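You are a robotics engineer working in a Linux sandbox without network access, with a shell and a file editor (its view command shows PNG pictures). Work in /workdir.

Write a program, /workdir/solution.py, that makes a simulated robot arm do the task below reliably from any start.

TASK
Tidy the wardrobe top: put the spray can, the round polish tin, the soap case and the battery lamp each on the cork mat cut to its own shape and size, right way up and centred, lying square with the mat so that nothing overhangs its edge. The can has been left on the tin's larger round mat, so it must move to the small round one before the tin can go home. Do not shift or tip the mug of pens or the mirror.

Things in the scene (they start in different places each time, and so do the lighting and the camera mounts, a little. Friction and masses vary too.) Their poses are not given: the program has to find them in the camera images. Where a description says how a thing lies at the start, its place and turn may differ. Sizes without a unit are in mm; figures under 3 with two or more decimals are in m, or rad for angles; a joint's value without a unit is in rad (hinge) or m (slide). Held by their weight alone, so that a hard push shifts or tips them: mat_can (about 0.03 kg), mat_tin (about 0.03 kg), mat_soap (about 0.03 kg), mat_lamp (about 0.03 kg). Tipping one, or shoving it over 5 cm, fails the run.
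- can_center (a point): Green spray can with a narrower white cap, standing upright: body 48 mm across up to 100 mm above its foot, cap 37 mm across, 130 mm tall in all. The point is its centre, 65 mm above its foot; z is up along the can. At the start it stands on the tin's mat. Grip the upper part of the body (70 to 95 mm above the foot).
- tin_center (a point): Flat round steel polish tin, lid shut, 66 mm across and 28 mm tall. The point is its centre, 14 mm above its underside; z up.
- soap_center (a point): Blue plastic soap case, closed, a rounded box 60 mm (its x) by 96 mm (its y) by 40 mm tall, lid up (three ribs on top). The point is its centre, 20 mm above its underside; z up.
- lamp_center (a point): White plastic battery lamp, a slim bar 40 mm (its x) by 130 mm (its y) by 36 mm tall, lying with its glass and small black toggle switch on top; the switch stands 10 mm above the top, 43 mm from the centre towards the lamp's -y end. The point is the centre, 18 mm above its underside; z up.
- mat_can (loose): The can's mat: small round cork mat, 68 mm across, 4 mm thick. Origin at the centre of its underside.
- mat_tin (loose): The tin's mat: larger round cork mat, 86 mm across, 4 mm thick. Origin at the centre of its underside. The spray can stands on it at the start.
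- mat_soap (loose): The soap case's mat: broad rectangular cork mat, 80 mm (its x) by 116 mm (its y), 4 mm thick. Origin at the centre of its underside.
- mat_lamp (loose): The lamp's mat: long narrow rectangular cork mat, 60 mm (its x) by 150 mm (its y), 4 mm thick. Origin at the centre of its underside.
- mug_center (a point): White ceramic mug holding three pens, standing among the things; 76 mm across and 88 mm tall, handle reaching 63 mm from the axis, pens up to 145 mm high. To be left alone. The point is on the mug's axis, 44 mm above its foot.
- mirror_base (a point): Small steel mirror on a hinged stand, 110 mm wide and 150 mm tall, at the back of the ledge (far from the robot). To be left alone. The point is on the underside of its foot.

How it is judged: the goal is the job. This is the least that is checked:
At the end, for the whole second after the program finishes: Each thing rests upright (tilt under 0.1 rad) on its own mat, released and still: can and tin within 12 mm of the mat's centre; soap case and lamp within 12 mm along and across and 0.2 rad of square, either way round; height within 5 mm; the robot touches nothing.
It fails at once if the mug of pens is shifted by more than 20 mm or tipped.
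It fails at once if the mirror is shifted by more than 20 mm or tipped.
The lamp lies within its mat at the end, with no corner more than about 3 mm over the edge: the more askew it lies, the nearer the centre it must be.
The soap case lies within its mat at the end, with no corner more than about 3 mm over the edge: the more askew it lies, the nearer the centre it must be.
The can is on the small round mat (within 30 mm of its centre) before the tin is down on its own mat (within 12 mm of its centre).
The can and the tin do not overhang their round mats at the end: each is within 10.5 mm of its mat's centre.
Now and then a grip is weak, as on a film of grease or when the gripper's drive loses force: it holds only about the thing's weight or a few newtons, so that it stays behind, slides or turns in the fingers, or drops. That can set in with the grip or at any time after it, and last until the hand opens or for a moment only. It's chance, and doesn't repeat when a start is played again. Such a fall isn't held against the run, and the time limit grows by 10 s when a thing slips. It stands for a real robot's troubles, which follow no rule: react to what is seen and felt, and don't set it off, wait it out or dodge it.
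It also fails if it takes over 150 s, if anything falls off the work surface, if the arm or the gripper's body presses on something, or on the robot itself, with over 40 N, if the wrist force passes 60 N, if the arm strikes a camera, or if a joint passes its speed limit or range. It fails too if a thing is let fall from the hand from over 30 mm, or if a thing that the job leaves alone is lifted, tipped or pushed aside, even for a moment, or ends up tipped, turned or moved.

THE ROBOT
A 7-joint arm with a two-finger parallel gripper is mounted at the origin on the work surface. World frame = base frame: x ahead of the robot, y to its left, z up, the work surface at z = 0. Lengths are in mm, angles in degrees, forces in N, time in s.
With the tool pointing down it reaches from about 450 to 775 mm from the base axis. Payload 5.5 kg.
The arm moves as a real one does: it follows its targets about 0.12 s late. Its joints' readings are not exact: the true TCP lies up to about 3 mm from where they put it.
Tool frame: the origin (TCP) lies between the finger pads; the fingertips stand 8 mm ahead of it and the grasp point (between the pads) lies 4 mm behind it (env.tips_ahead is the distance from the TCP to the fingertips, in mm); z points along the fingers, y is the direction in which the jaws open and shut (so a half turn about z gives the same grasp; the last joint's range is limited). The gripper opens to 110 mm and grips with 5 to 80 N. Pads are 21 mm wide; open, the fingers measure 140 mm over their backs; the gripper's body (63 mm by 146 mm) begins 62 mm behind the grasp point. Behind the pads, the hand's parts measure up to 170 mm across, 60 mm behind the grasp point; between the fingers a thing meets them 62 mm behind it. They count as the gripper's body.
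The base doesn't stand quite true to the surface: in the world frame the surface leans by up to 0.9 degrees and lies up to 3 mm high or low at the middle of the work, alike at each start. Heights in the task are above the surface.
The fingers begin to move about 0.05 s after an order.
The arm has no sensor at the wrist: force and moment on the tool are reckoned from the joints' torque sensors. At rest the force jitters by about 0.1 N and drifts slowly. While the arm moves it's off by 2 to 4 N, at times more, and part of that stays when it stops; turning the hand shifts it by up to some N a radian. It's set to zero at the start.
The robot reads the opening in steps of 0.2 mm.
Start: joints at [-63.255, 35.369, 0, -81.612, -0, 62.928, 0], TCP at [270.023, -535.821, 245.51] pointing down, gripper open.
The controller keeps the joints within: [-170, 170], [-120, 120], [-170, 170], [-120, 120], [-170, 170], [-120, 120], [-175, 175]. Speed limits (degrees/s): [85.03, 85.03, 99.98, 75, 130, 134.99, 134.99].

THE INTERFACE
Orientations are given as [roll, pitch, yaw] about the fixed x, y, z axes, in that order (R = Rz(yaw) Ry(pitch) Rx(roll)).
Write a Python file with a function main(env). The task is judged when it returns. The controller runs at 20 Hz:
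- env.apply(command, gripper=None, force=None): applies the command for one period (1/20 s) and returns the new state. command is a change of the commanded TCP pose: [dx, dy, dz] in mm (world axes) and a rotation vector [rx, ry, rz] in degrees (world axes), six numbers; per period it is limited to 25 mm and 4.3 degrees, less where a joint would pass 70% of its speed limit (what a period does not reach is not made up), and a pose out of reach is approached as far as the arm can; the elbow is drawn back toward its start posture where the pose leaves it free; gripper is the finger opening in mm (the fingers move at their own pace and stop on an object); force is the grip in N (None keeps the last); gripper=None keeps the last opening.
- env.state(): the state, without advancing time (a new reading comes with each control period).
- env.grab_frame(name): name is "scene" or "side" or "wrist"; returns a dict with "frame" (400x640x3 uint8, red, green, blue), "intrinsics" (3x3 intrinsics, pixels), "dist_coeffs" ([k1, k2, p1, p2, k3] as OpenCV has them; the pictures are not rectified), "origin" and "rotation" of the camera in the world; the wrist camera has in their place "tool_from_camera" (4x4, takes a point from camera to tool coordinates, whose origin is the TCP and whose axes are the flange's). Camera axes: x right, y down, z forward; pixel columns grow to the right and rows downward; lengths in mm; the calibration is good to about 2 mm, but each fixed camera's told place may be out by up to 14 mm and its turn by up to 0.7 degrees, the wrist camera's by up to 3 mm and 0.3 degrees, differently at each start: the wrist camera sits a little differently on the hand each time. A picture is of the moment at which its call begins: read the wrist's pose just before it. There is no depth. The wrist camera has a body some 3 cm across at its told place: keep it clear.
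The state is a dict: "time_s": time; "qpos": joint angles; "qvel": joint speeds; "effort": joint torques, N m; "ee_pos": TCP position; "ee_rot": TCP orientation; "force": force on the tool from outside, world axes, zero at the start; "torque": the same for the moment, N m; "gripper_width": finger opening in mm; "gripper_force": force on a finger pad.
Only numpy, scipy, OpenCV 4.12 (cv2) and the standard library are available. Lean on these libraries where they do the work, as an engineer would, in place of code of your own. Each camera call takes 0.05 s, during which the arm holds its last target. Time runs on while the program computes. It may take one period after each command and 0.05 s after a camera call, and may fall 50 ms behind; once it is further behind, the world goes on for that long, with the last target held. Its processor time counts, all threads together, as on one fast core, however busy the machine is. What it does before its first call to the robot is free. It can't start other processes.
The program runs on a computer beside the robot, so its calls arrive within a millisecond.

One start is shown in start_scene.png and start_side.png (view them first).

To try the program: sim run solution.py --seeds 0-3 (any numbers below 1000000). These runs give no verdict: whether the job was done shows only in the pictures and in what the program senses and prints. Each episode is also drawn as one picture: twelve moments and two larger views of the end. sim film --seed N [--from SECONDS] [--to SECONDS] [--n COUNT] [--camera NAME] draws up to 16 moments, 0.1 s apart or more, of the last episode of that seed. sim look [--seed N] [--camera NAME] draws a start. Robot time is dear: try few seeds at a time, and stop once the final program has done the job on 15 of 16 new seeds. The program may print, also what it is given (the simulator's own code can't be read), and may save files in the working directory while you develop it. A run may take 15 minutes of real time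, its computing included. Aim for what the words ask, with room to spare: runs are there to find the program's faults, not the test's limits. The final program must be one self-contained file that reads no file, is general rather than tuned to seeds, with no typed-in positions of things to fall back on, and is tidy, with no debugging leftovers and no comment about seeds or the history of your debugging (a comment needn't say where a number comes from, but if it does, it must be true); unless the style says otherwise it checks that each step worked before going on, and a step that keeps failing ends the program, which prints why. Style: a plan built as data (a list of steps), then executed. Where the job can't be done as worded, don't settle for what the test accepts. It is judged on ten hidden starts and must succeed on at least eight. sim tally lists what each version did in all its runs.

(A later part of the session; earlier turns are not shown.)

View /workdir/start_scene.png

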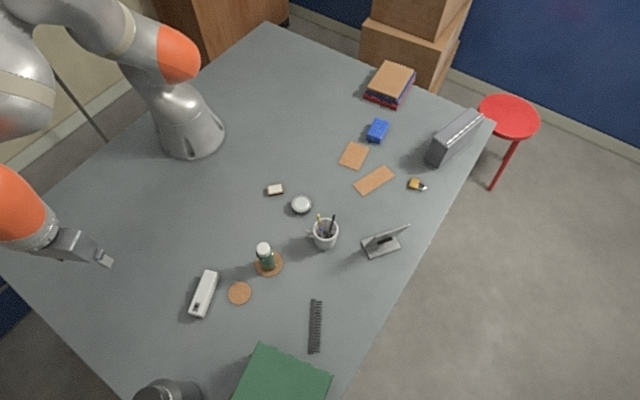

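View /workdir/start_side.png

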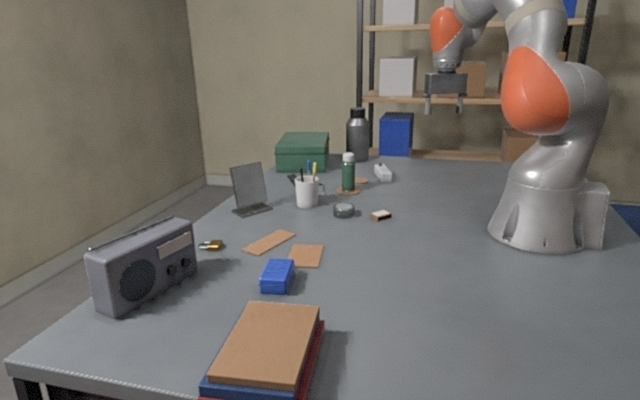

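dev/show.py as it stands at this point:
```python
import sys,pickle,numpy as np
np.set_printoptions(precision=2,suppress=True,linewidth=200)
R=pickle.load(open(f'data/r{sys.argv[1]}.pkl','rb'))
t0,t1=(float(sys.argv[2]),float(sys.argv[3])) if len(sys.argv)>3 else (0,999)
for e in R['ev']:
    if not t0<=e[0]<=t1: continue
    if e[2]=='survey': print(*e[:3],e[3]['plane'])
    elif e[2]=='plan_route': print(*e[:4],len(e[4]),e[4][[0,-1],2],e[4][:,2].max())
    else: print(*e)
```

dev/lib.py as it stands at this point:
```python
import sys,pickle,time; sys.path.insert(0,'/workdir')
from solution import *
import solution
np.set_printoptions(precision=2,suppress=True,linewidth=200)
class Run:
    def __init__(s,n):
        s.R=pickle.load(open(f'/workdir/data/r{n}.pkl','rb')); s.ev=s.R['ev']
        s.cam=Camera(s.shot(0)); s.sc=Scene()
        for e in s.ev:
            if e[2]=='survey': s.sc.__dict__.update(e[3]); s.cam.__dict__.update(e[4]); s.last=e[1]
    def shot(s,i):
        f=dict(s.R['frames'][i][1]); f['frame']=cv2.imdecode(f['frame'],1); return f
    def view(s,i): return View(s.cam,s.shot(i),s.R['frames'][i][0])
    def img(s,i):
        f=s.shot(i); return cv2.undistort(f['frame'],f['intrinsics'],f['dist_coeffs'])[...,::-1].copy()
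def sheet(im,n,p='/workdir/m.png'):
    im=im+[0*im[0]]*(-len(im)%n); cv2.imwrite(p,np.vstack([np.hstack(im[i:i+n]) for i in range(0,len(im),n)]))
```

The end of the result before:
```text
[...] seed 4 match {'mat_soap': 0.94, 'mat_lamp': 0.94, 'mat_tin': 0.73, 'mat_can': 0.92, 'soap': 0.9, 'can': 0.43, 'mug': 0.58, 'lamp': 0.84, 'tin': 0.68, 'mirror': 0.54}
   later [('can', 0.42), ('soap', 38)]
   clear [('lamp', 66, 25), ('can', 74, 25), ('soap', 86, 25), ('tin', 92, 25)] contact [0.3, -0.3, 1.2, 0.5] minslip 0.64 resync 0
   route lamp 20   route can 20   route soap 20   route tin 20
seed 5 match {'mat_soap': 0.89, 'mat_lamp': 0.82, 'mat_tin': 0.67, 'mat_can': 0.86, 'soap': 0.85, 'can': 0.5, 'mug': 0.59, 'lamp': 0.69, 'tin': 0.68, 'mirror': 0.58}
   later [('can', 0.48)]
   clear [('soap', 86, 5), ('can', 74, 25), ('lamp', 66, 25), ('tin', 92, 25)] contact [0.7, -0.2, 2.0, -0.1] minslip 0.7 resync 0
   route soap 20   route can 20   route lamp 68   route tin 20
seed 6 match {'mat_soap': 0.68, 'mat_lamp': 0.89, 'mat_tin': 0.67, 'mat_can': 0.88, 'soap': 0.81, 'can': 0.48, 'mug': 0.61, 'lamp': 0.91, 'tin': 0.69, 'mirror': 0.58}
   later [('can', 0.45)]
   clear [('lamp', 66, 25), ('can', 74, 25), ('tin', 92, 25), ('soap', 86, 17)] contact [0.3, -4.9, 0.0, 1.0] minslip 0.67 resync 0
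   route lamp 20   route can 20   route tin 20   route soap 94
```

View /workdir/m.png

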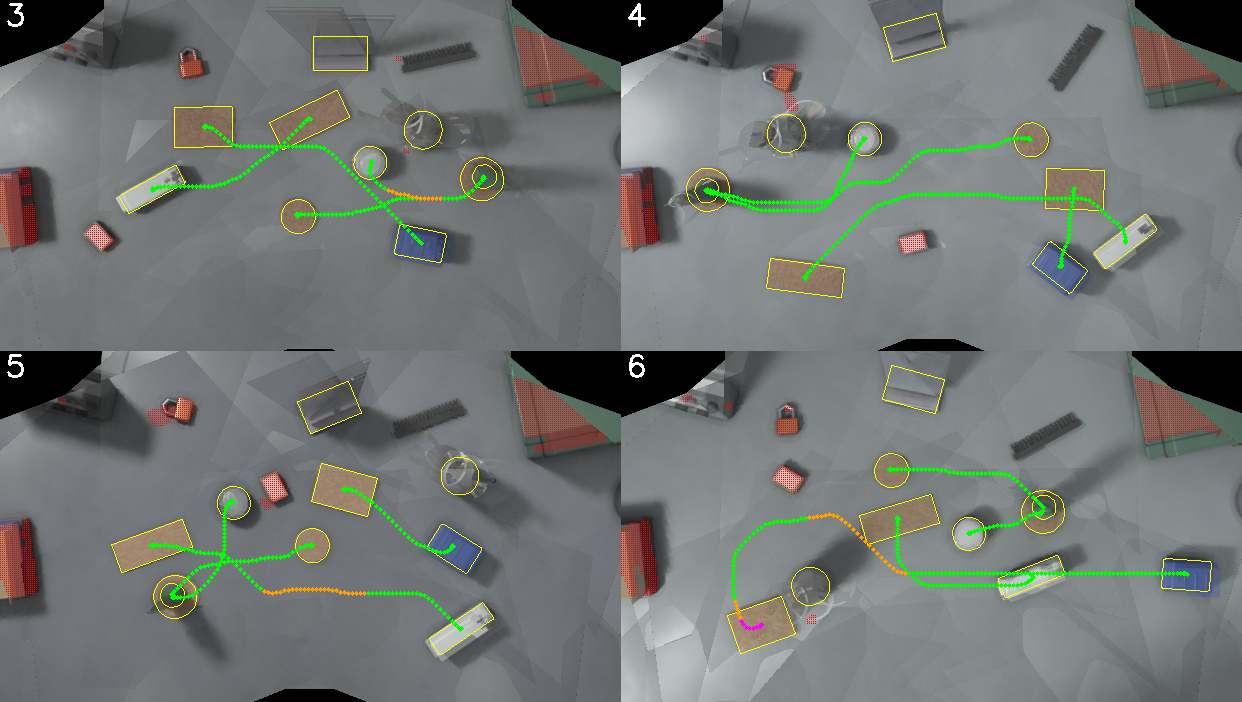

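```bash
cd /workdir; python3 dev/show.py 3 18 34; python3 dev/show.py 6 38 44; cat > dev/t4.py <<'E'
from lib import *
for n,t0,t1 in((3,19,22.2),(6,40,43)):
  for s in Run(n).R['states'][::2]:
    if t0<s['time_s']<t1: print(round(s['time_s'],2),s['ee_pos'],s['force'],round(s['gripper_width'],1),round(s['gripper_force'],1))
r=Run(3); f=[e[1] for e in r.ev if e[2]=='plan_route'][:2]
sheet([r.img(i+k) for i in f for k in (0,1,2,3,4,5)],3)
E
python3 dev/t4.py
```

View /workdir/m.png

```text
18.87 12 lower (152, 220, 18) False 152.1
20.32 12 lower (82, 70, 9.0) False 82.1
20.67 12 move_fingers 0 47.432
20.72 13 plan_route can 56 [98. 98.] 98.0
20.92 14 slip [6 4 8] 0.49 0.47
21.12 15 slip [ 0 14 -4] 0.54 0.1
21.17 16 slip [ 3 22 -4] 0.43 0.12
21.37 16 lower (np.float64(95.60000000000001), 50, 9.0) False 95.5
21.77 16 lower (78, 12, 4) True 96.1
21.97 16 move_fingers 61.432 60.742
23.22 16 move_fingers 110 108.89999999999999
25.67 19 search can [ 569.04 -346.63    0.  ] 0.47
25.67 19 refine can [ 567.53 -346.61    0.19] 162
27.27 20 search mat_can [488.33  25.78   0.  ] 0.99
27.27 20 refine mat_can [488.29  25.78   0.01] 48
28.77 21 refine can [ 567.29 -346.38    0.19] 45
28.77 21 measure_thing can [ 2.37  2.37 74.   25.    0.1 ]
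30.02 21 lower (152, 220, 18) False 152.0
31.47 21 lower (82, 70, 9.0) False 82.1
31.82 21 move_fingers 0 47.432
31.87 22 plan_route can 56 [98. 98.] 98.0
32.07 23 slip [3 2 4] 0.46 0.46
32.27 24 slip [ 0 14 -4] 0.44 0.19
32.32 25 slip [-3 14 -8] 0.43 0.14
32.52 25 lower (np.float64(95.60000000000001), 50, 9.0) False 95.5
32.92 25 lower (78, 12, 4) True 96.1
33.12 25 move_fingers 61.432 60.742
38.34 54 slip [0 0 0] 0.85 0.85
38.54 55 slip [0 0 0] 0.83 0.83
41.39 55 lower (77, 5, 4) False 77.1
41.59 55 move_fingers 61.432 60.742
42.89 55 move_fingers 110 108.89999999999999
43.69 57 search can [681.91  81.29   0.  ] 0.45
43.69 57 refine can [681.46  80.92  -0.08] 119
43.69 57 refine mat_can [681.65  81.5   -0.02] 49
19.07 [ 567.09 -346.67  148.12] [-0.29 -0.15 -0.58] 74.1 0.0
19.17 [ 567.1  -346.67  143.63] [-0.44 -1.34 -1.17] 74.1 0.0
19.27 [ 567.07 -346.65  137.4 ] [-1.5  -1.19  0.85] 74.1 0.0
19.37 [ 567.06 -346.64  130.79] [-1.45 -0.77 -0.82] 74.1 0.0
19.47 [ 567.05 -346.64  124.14] [-0.29 -0.53 -1.47] 74.1 0.0
19.57 [ 567.04 -346.64  117.46] [-0.15 -0.8  -1.12] 74.1 0.0
19.67 [ 567.05 -346.65  110.8 ] [ 0.22 -0.22 -0.34] 74.1 0.0
19.77 [ 567.05 -346.64  104.13] [ 0.22 -0.55 -0.87] 74.1 0.0
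19.87 [ 567.05 -346.64   97.47] [0.76 0.35 0.6 ] 74.1 0.0
19.97 [ 567.04 -346.64   90.82] [-0.68  1.04 -0.64] 74.1 0.0
20.07 [ 567.   -346.61   85.09] [-1.36 -0.2  -1.78] 74.1 0.0
20.17 [ 566.97 -346.59   81.63] [-0.86 -0.79 -1.4 ] 74.1 0.0
20.27 [ 566.99 -346.6    80.54] [-1.85 -1.52 -1.01] 74.1 0.0
20.37 [ 567.02 -346.63   80.39] [-1.99 -1.06 -0.72] 74.1 0.0
20.47 [ 567.04 -346.63   80.37] [-2.22 -1.64  0.34] 48.2 3.5
20.57 [ 567.03 -346.66   80.39] [-2.29 -1.15 -0.01] 47.4 35.0
20.67 [ 567.04 -346.66   80.4 ] [-1.75 -0.98 -1.  ] 47.4 26.2
20.82 [ 567.   -346.61   80.66] [-1.87 -0.88 -2.1 ] 47.4 5.6
20.97 [ 567.04 -346.63   84.28] [-0.08 -0.17 -2.74] 47.4 5.6
21.07 [ 566.98 -346.58   88.35] [-0.38 -0.62 -2.76] 47.4 5.6
21.27 [ 567.07 -346.67   93.79] [-1.52 -0.95 -1.79] 47.4 5.6
21.37 [ 567.04 -346.61   93.91] [-0.67 -0.72 -2.3 ] 47.4 12.0
21.47 [ 567.06 -346.62   93.89] [-0.86 -0.87 -0.74] 47.4 12.0
21.57 [ 567.14 -346.7    93.81] [-1.53 -0.98  5.82] 47.4 12.0
21.67 [ 567.   -346.6    94.23] [-0.96 -0.7  -2.99] 47.4 12.0
21.77 [ 566.99 -346.6    94.5 ] [-0.79 -0.89 -2.63] 47.4 12.0
21.87 [ 567.02 -346.62   94.59] [-0.65 -0.82 -0.77] 54.7 0.0
21.97 [ 567.03 -346.63   94.62] [-0.48 -0.66 -0.67] 60.7 0.0
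22.07 [ 566.96 -346.58   95.5 ] [-0.61 -0.49 -3.07] 61.2 0.0
22.17 [ 566.87 -346.52  102.38] [-0.96 -1.06 -4.49] 61.5 0.0
40.09 [681.89  81.27  83.05] [-1.64 -0.99  2.03] 47.4 12.0
40.19 [681.87  81.28  82.55] [-1.97 -0.87  2.38] 47.4 12.0
40.29 [681.87  81.28  82.06] [-1.98 -0.16  2.61] 47.4 12.0
40.39 [681.88  81.27  81.58] [-2.23 -0.38  2.06] 47.4 12.0
40.49 [681.88  81.27  81.09] [-2.18 -0.43  2.62] 47.4 12.0
40.59 [681.87  81.28  80.61] [-2.01 -0.01  2.23] 47.4 12.0
40.69 [681.87  81.27  80.11] [-1.7  -0.37  2.39] 47.4 12.0
40.79 [681.87  81.27  79.62] [-1.46 -0.36  1.42] 47.4 12.0
40.89 [681.87  81.26  79.13] [-1.72  0.41  1.29] 47.4 12.0
40.99 [681.87  81.27  78.65] [-1.75 -0.47  1.57] 47.4 12.0
41.09 [681.86  81.27  78.15] [-2.   -0.42  0.97] 47.4 12.0
41.19 [681.87  81.27  77.67] [-1.74 -0.65  0.93] 47.4 12.0
41.29 [681.87  81.27  77.25] [-1.25 -1.05  1.34] 47.4 12.0
41.39 [681.86  81.27  77.  ] [-1.41 -1.17  1.54] 47.4 12.0
41.49 [681.9   81.28  76.92] [-0.66 -0.96  0.06] 54.9 0.0
41.59 [681.9   81.28  76.88] [-0.81 -0.82  0.07] 60.7 0.0
41.69 [681.79  81.27  77.8 ] [-0.46 -0.44 -1.52] 61.2 0.0
41.79 [681.67  81.26  85.11] [ 0.44  0.04 -1.9 ] 61.5 0.0
41.89 [681.71  81.28 101.7 ] [-1.22 -1.74 -3.11] 61.5 0.0
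41.99 [681.95  81.3  124.71] [-0.95 -0.12 -1.71] 61.5 0.0
42.09 [682.07  81.31 149.11] [-0.73  1.54 -0.02] 61.5 0.0
42.19 [682.16  81.32 172.76] [ 0.51 -0.53  0.64] 61.5 0.0
42.29 [682.21  81.31 190.03] [-0.62 -0.81  1.52] 61.5 0.0
42.39 [682.16  81.31 198.03] [ 0.09 -0.25  1.1 ] 61.5 0.0
42.49 [681.99  81.31 199.62] [ 0.07 -0.29 -0.57] 61.5 0.0
42.59 [681.92  81.29 199.83] [ 0.49 -0.2  -1.07] 61.5 0.0
42.69 [681.91  81.3  199.87] [ 0.66 -0.51 -0.91] 70.7 0.0
42.79 [681.9   81.29 199.87] [ 0.69 -0.29 -0.99] 101.9 0.0
42.89 [681.9   81.3  199.87] [ 0.85 -0.36 -0.93] 108.9 0.0
```

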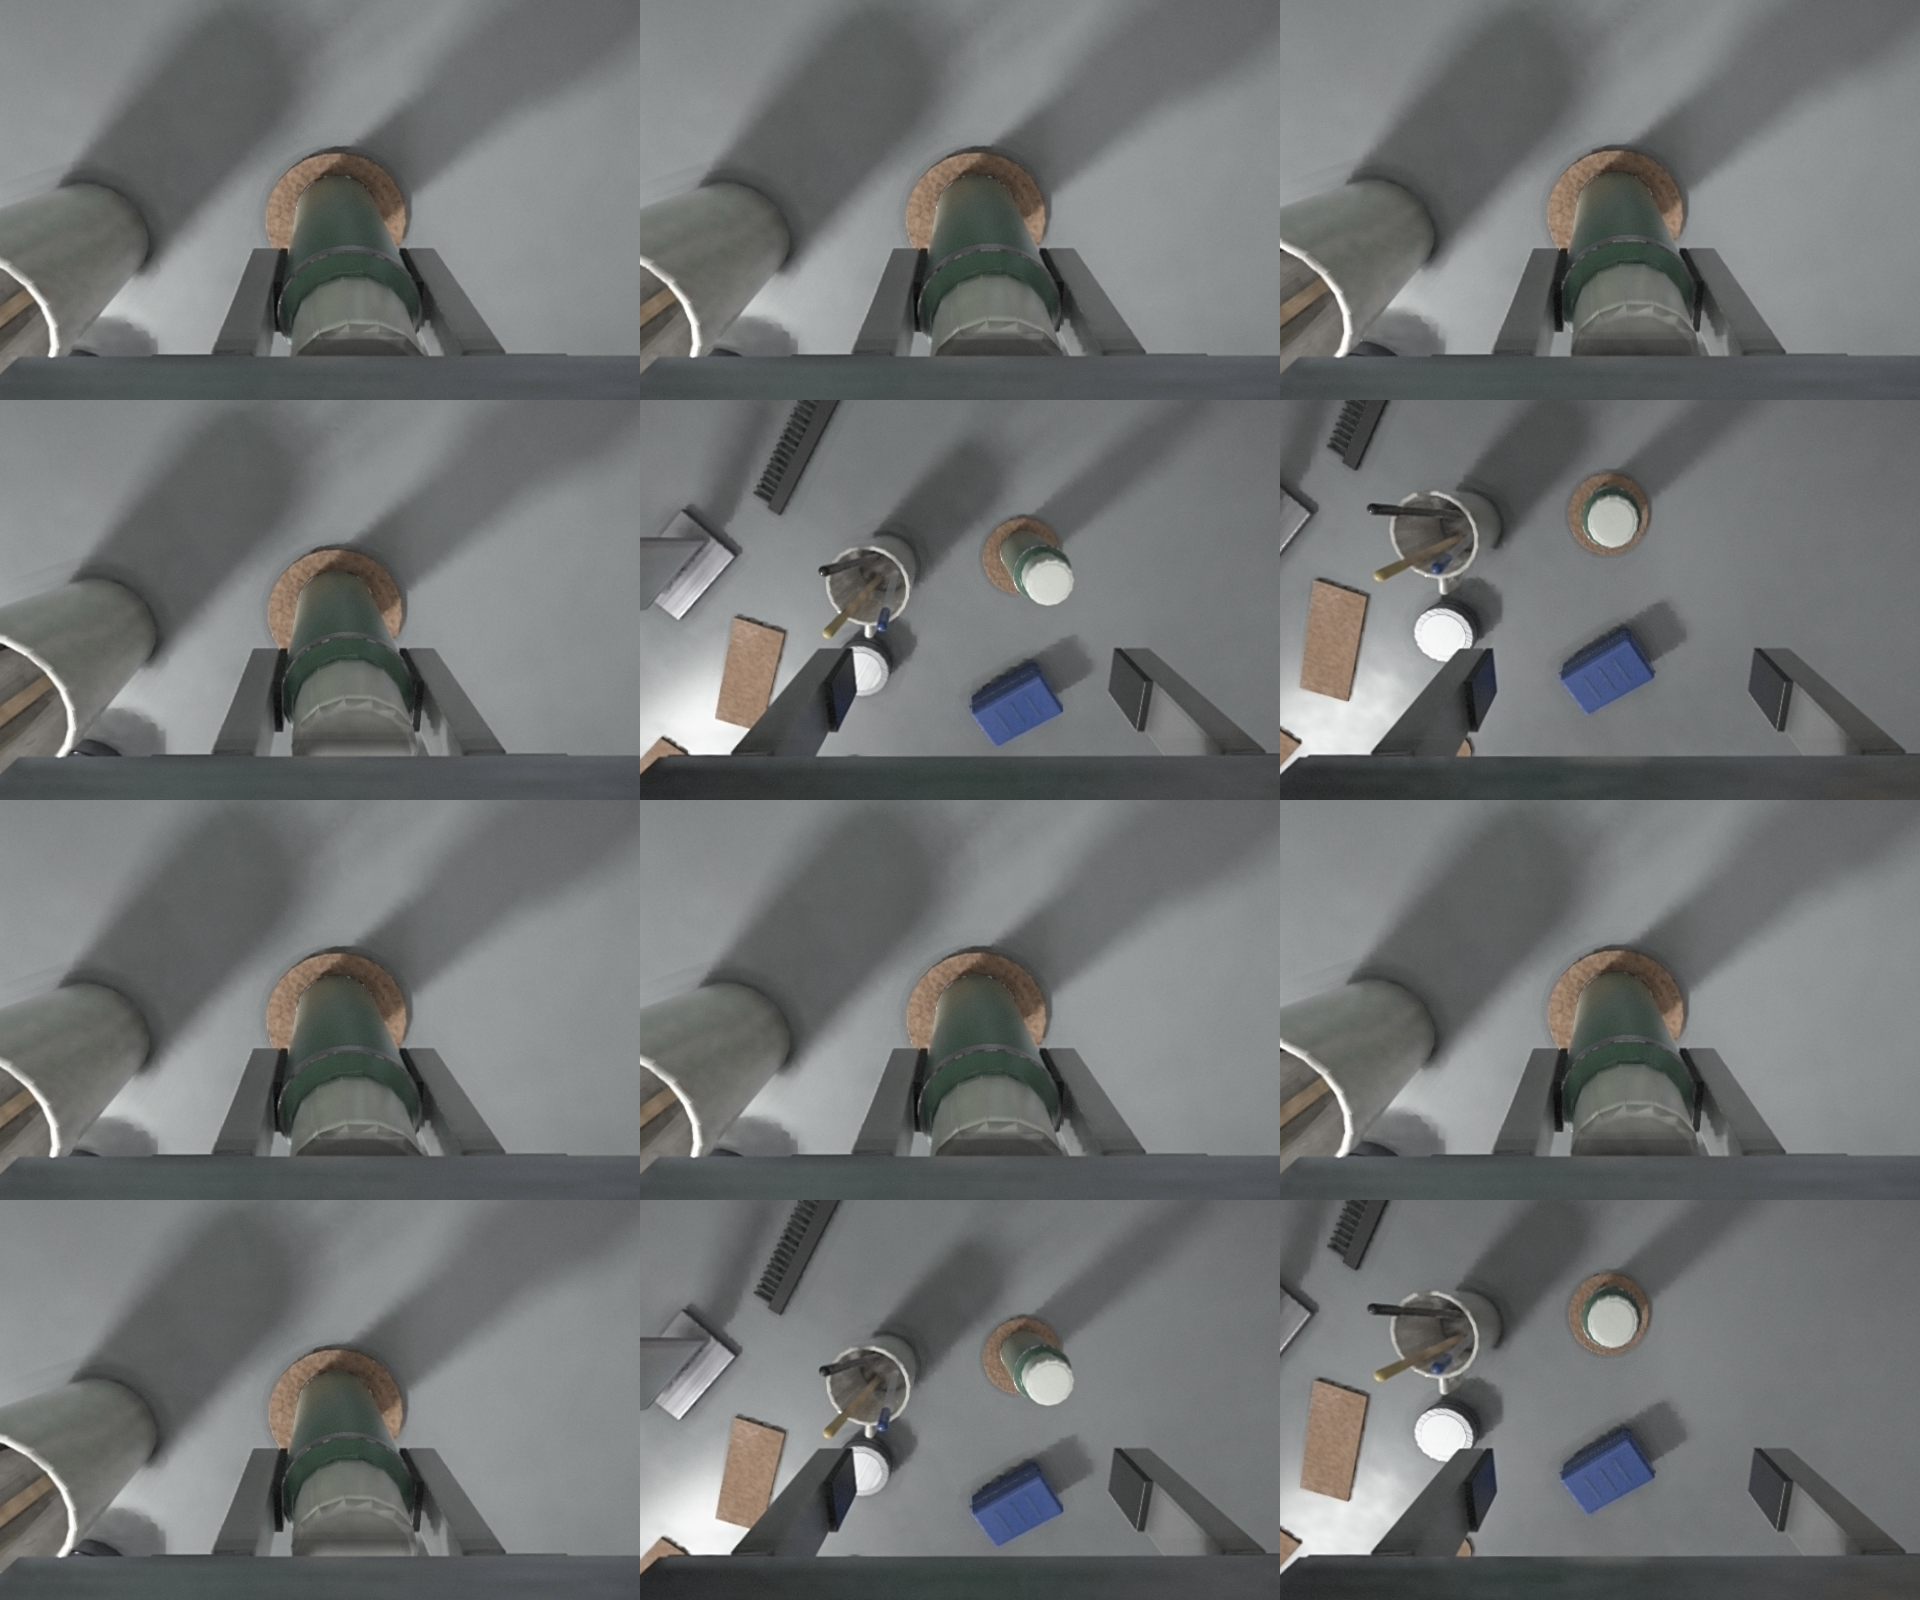

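```bash
cd /workdir; cat > dev/t5.py <<'E'
from lib import *
np.set_printoptions(precision=1)
for n in sys.argv[1:]:
    r=Run(n); S=r.R['states']; t=np.array([s['time_s'] for s in S]); gf=np.array([s['gripper_force'] for s in S]); fz=np.array([s['force'][2] for s in S])
    print('seed',n,[(round(float(t[i]),1),round(float(gf[i]),1)) for i in range(1,len(t)) if abs(gf[i]-gf[i-1])>2])
    for e in r.ev:
        if e[2]=='plan_route': name=e[3]
        if e[2]=='lower' and e[3][1]<13:
            i=np.searchsorted(t,e[0]); print('  ',name,fz[i-(14 if e[4] else 50):i+4])
E
python3 dev/t5.py 3 4 5 6; cat > dev/t6.py <<'E'
from lib import *
r=Run(5); im=[]
for i in (1,2,3,4,9,10):
    v=r.view(i); im.append(r.img(i))
    im.append(np.uint8(np.clip(cv2.merge([v.channels[BLUE],v.channels[GREEN],v.channels[CORK]])*170,0,255)))
sheet(im,4)
E
python3 dev/t6.py
```

View /workdir/m.png

```text
seed 3 [(20.5, 3.5), (20.5, 35.0), (20.7, 26.2), (20.8, 5.7), (21.4, 12.0), (21.8, 35.0), (21.9, 0.0), (31.6, 2.5), (31.7, 35.0), (31.8, 26.2), (31.9, 6.7), (32.5, 12.0), (33.0, 35.0), (33.0, 0.0), (42.8, 3.0), (42.8, 35.0), (48.1, 12.0), (49.8, 35.0), (49.8, 0.0), (58.7, 2.0), (58.8, 35.0), (63.0, 12.0), (64.6, 35.0), (64.7, 0.0), (73.9, 3.6), (73.9, 34.9), (79.1, 12.0), (80.7, 34.9), (80.8, 0.0), (88.5, 3.9), (88.5, 35.0), (92.8, 12.0), (94.5, 35.0), (94.5, 0.0)]
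   can [-3.5 -2.8 -1.3 -1.8 -1.4 -2.3 -2.2 -0.7  3.1  5.8 -3.6 -3.  -2.5 -2.6 -2.5 -0.8 -0.7 -0.7]
   can [-3.8 -2.9 -2.8 -2.5 -2.8 -3.6 -3.4 -2.1  1.4  4.3 -4.4 -3.9 -4.1 -3.7 -3.9 -1.7 -1.7 -1.5]
   can [-2.5 -3.1 -2.9 -3.1 -2.7 -2.5 -2.2 -1.7 -1.7  2.5  9.9 -1.2 -2.4 -2.1 -2.1 -0.2 -0.4 -0.2]
   tin [-2.2 -2.4 -2.9 -2.7 -2.7 -2.3 -1.7 -2.  -2.1 -2.  -1.9  4.5  8.3 -2.1 -2.1 -1.  -1.  -1. ]
   soap [-1.9 -2.3 -2.3 -2.1 -1.6 -1.7 -1.9 -1.9 -1.9  1.7  8.8 11.1  0.2 -1.5 -2.1 -2.6 -1.6 -1.8]
   lamp [-3.5 -3.1 -2.9 -3.1 -3.1 -2.9 -2.5 -2.4 -2.3 -2.7 -2.8 -1.9  5.9  8.9 -0.7 -2.5 -0.9 -0.8]
seed 4 [(21.6, 5.1), (21.7, 35.0), (28.7, 12.0), (30.4, 35.0), (30.4, 0.0), (40.1, 34.9), (47.7, 12.0), (49.5, 34.9), (49.5, 0.0), (56.9, 4.7), (56.9, 34.9), (60.1, 12.0), (61.6, 34.9), (61.7, 0.0), (70.7, 35.0), (75.2, 12.0), (76.9, 35.0), (77.0, 0.0)]
   lamp [-2.3 -2.5 -2.7 -2.8 -2.6 -2.2 -2.4 -0.9  0.1  1.4 16.9 22.4 -2.  -2.4 -2.7 -3.  -1.4 -1.4]
   can [-1.4 -1.3 -1.2 -1.3 -0.7 -1.  -1.1 -0.9 -0.9 -1.   4.   7.3  0.5 -0.3 -0.  -0.2  1.5  1.5]
   soap [-0.9 -0.9 -0.9 -1.1 -1.3 -1.3 -1.4 -1.3 -1.1 -1.2  3.3  9.3 -0.5 -1.  -1.1 -0.9  0.5  0.5]
   tin [-0.5 -0.4 -0.4  0.  -0.2 -0.4 -0.3 -0.2 -0.1  0.3  8.2 10.2  1.   0.1  0.1 -0.3  0.9  0.6]
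seed 5 [(20.1, 6.5), (20.1, 34.9), (23.9, 12.0), (25.3, 34.9), (25.4, 0.0), (33.3, 4.1), (33.3, 35.0), (37.9, 12.0), (39.7, 35.0), (39.8, 0.0), (48.3, 4.0), (48.4, 35.0), (54.8, 12.0), (56.2, 35.0), (56.2, 0.0), (63.9, 2.9), (63.9, 35.0), (67.7, 12.0), (69.5, 35.0), (69.5, 0.0)]
   soap [-1.3 -1.5 -1.5 -1.2 -1.3 -1.5 -1.6 -1.6 -1.8 -1.8 -1.5 -1.7  6.1  8.8 -1.6 -1.5 -0.3 -0.3]
   can [-2.  -2.1 -1.7 -1.7 -1.5 -1.5 -2.  -1.4  0.9  8.9 13.7  2.3 -1.5 -2.  -1.6  0.5  0.6  0.5]
   lamp [-0.9 -0.7 -0.7 -0.6 -0.8 -0.8 -1.   0.2  1.6  8.9 13.3  1.5 -0.8 -1.  -1.   0.4  0.4  0.4]
   tin [ 0.2  0.6  0.9  1.   0.6  0.2  0.4  0.2  0.7 16.8 22.3  2.4 -0.  -0.3 -0.5  0.5  0.4  0.4]
seed 6 [(20.0, 4.5), (20.1, 35.0), (24.5, 12.0), (26.2, 35.0), (26.2, 0.0), (34.1, 2.4), (34.1, 35.0), (38.9, 12.0), (41.4, 35.0), (41.5, 0.0), (48.9, 2.3), (48.9, 35.0), (52.0, 12.0), (53.6, 35.0), (53.7, 0.0), (64.7, 3.8), (64.8, 34.9), (75.4, 12.0), (77.0, 34.9), (77.1, 0.0)]
   lamp [-0.   0.1 -0.3 -0.2 -0.6 -0.4 -0.5 -0.4 -0.4  0.3 12.1 15.8  0.8 -0.6 -1.1 -1.   0.8  0.9]
   can [-1.  -0.8 -0.6 -0.2  0.9  2.2  2.   1.8  2.3  2.1  1.9  1.9  2.2  1.9  2.2  2.3  2.3  2.2  2.1  2.1  2.   2.2  1.8  2.   2.   2.4  2.4  2.5  2.6  2.1  2.1  2.2  2.6  2.2  2.2  2.2  2.4  2.2  1.4
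  1.4  1.3  1.2  1.6  1.   1.   1.1  0.9  1.2  1.3  1.2  1.5  2.9  0.1  0.2]
   tin [-0.7 -0.9 -1.4 -1.  -1.  -1.4 -1.  -1.  -0.6 -0.7 -0.   0.1  7.  11.4  1.1  0.7  1.9  1.3]
   soap [-1.8 -2.  -1.9 -2.  -2.  -1.8 -1.6 -1.7 -0.9  2.5 10.4 -0.1 -2.  -1.8 -1.9 -1.6 -0.5 -0.6]
```

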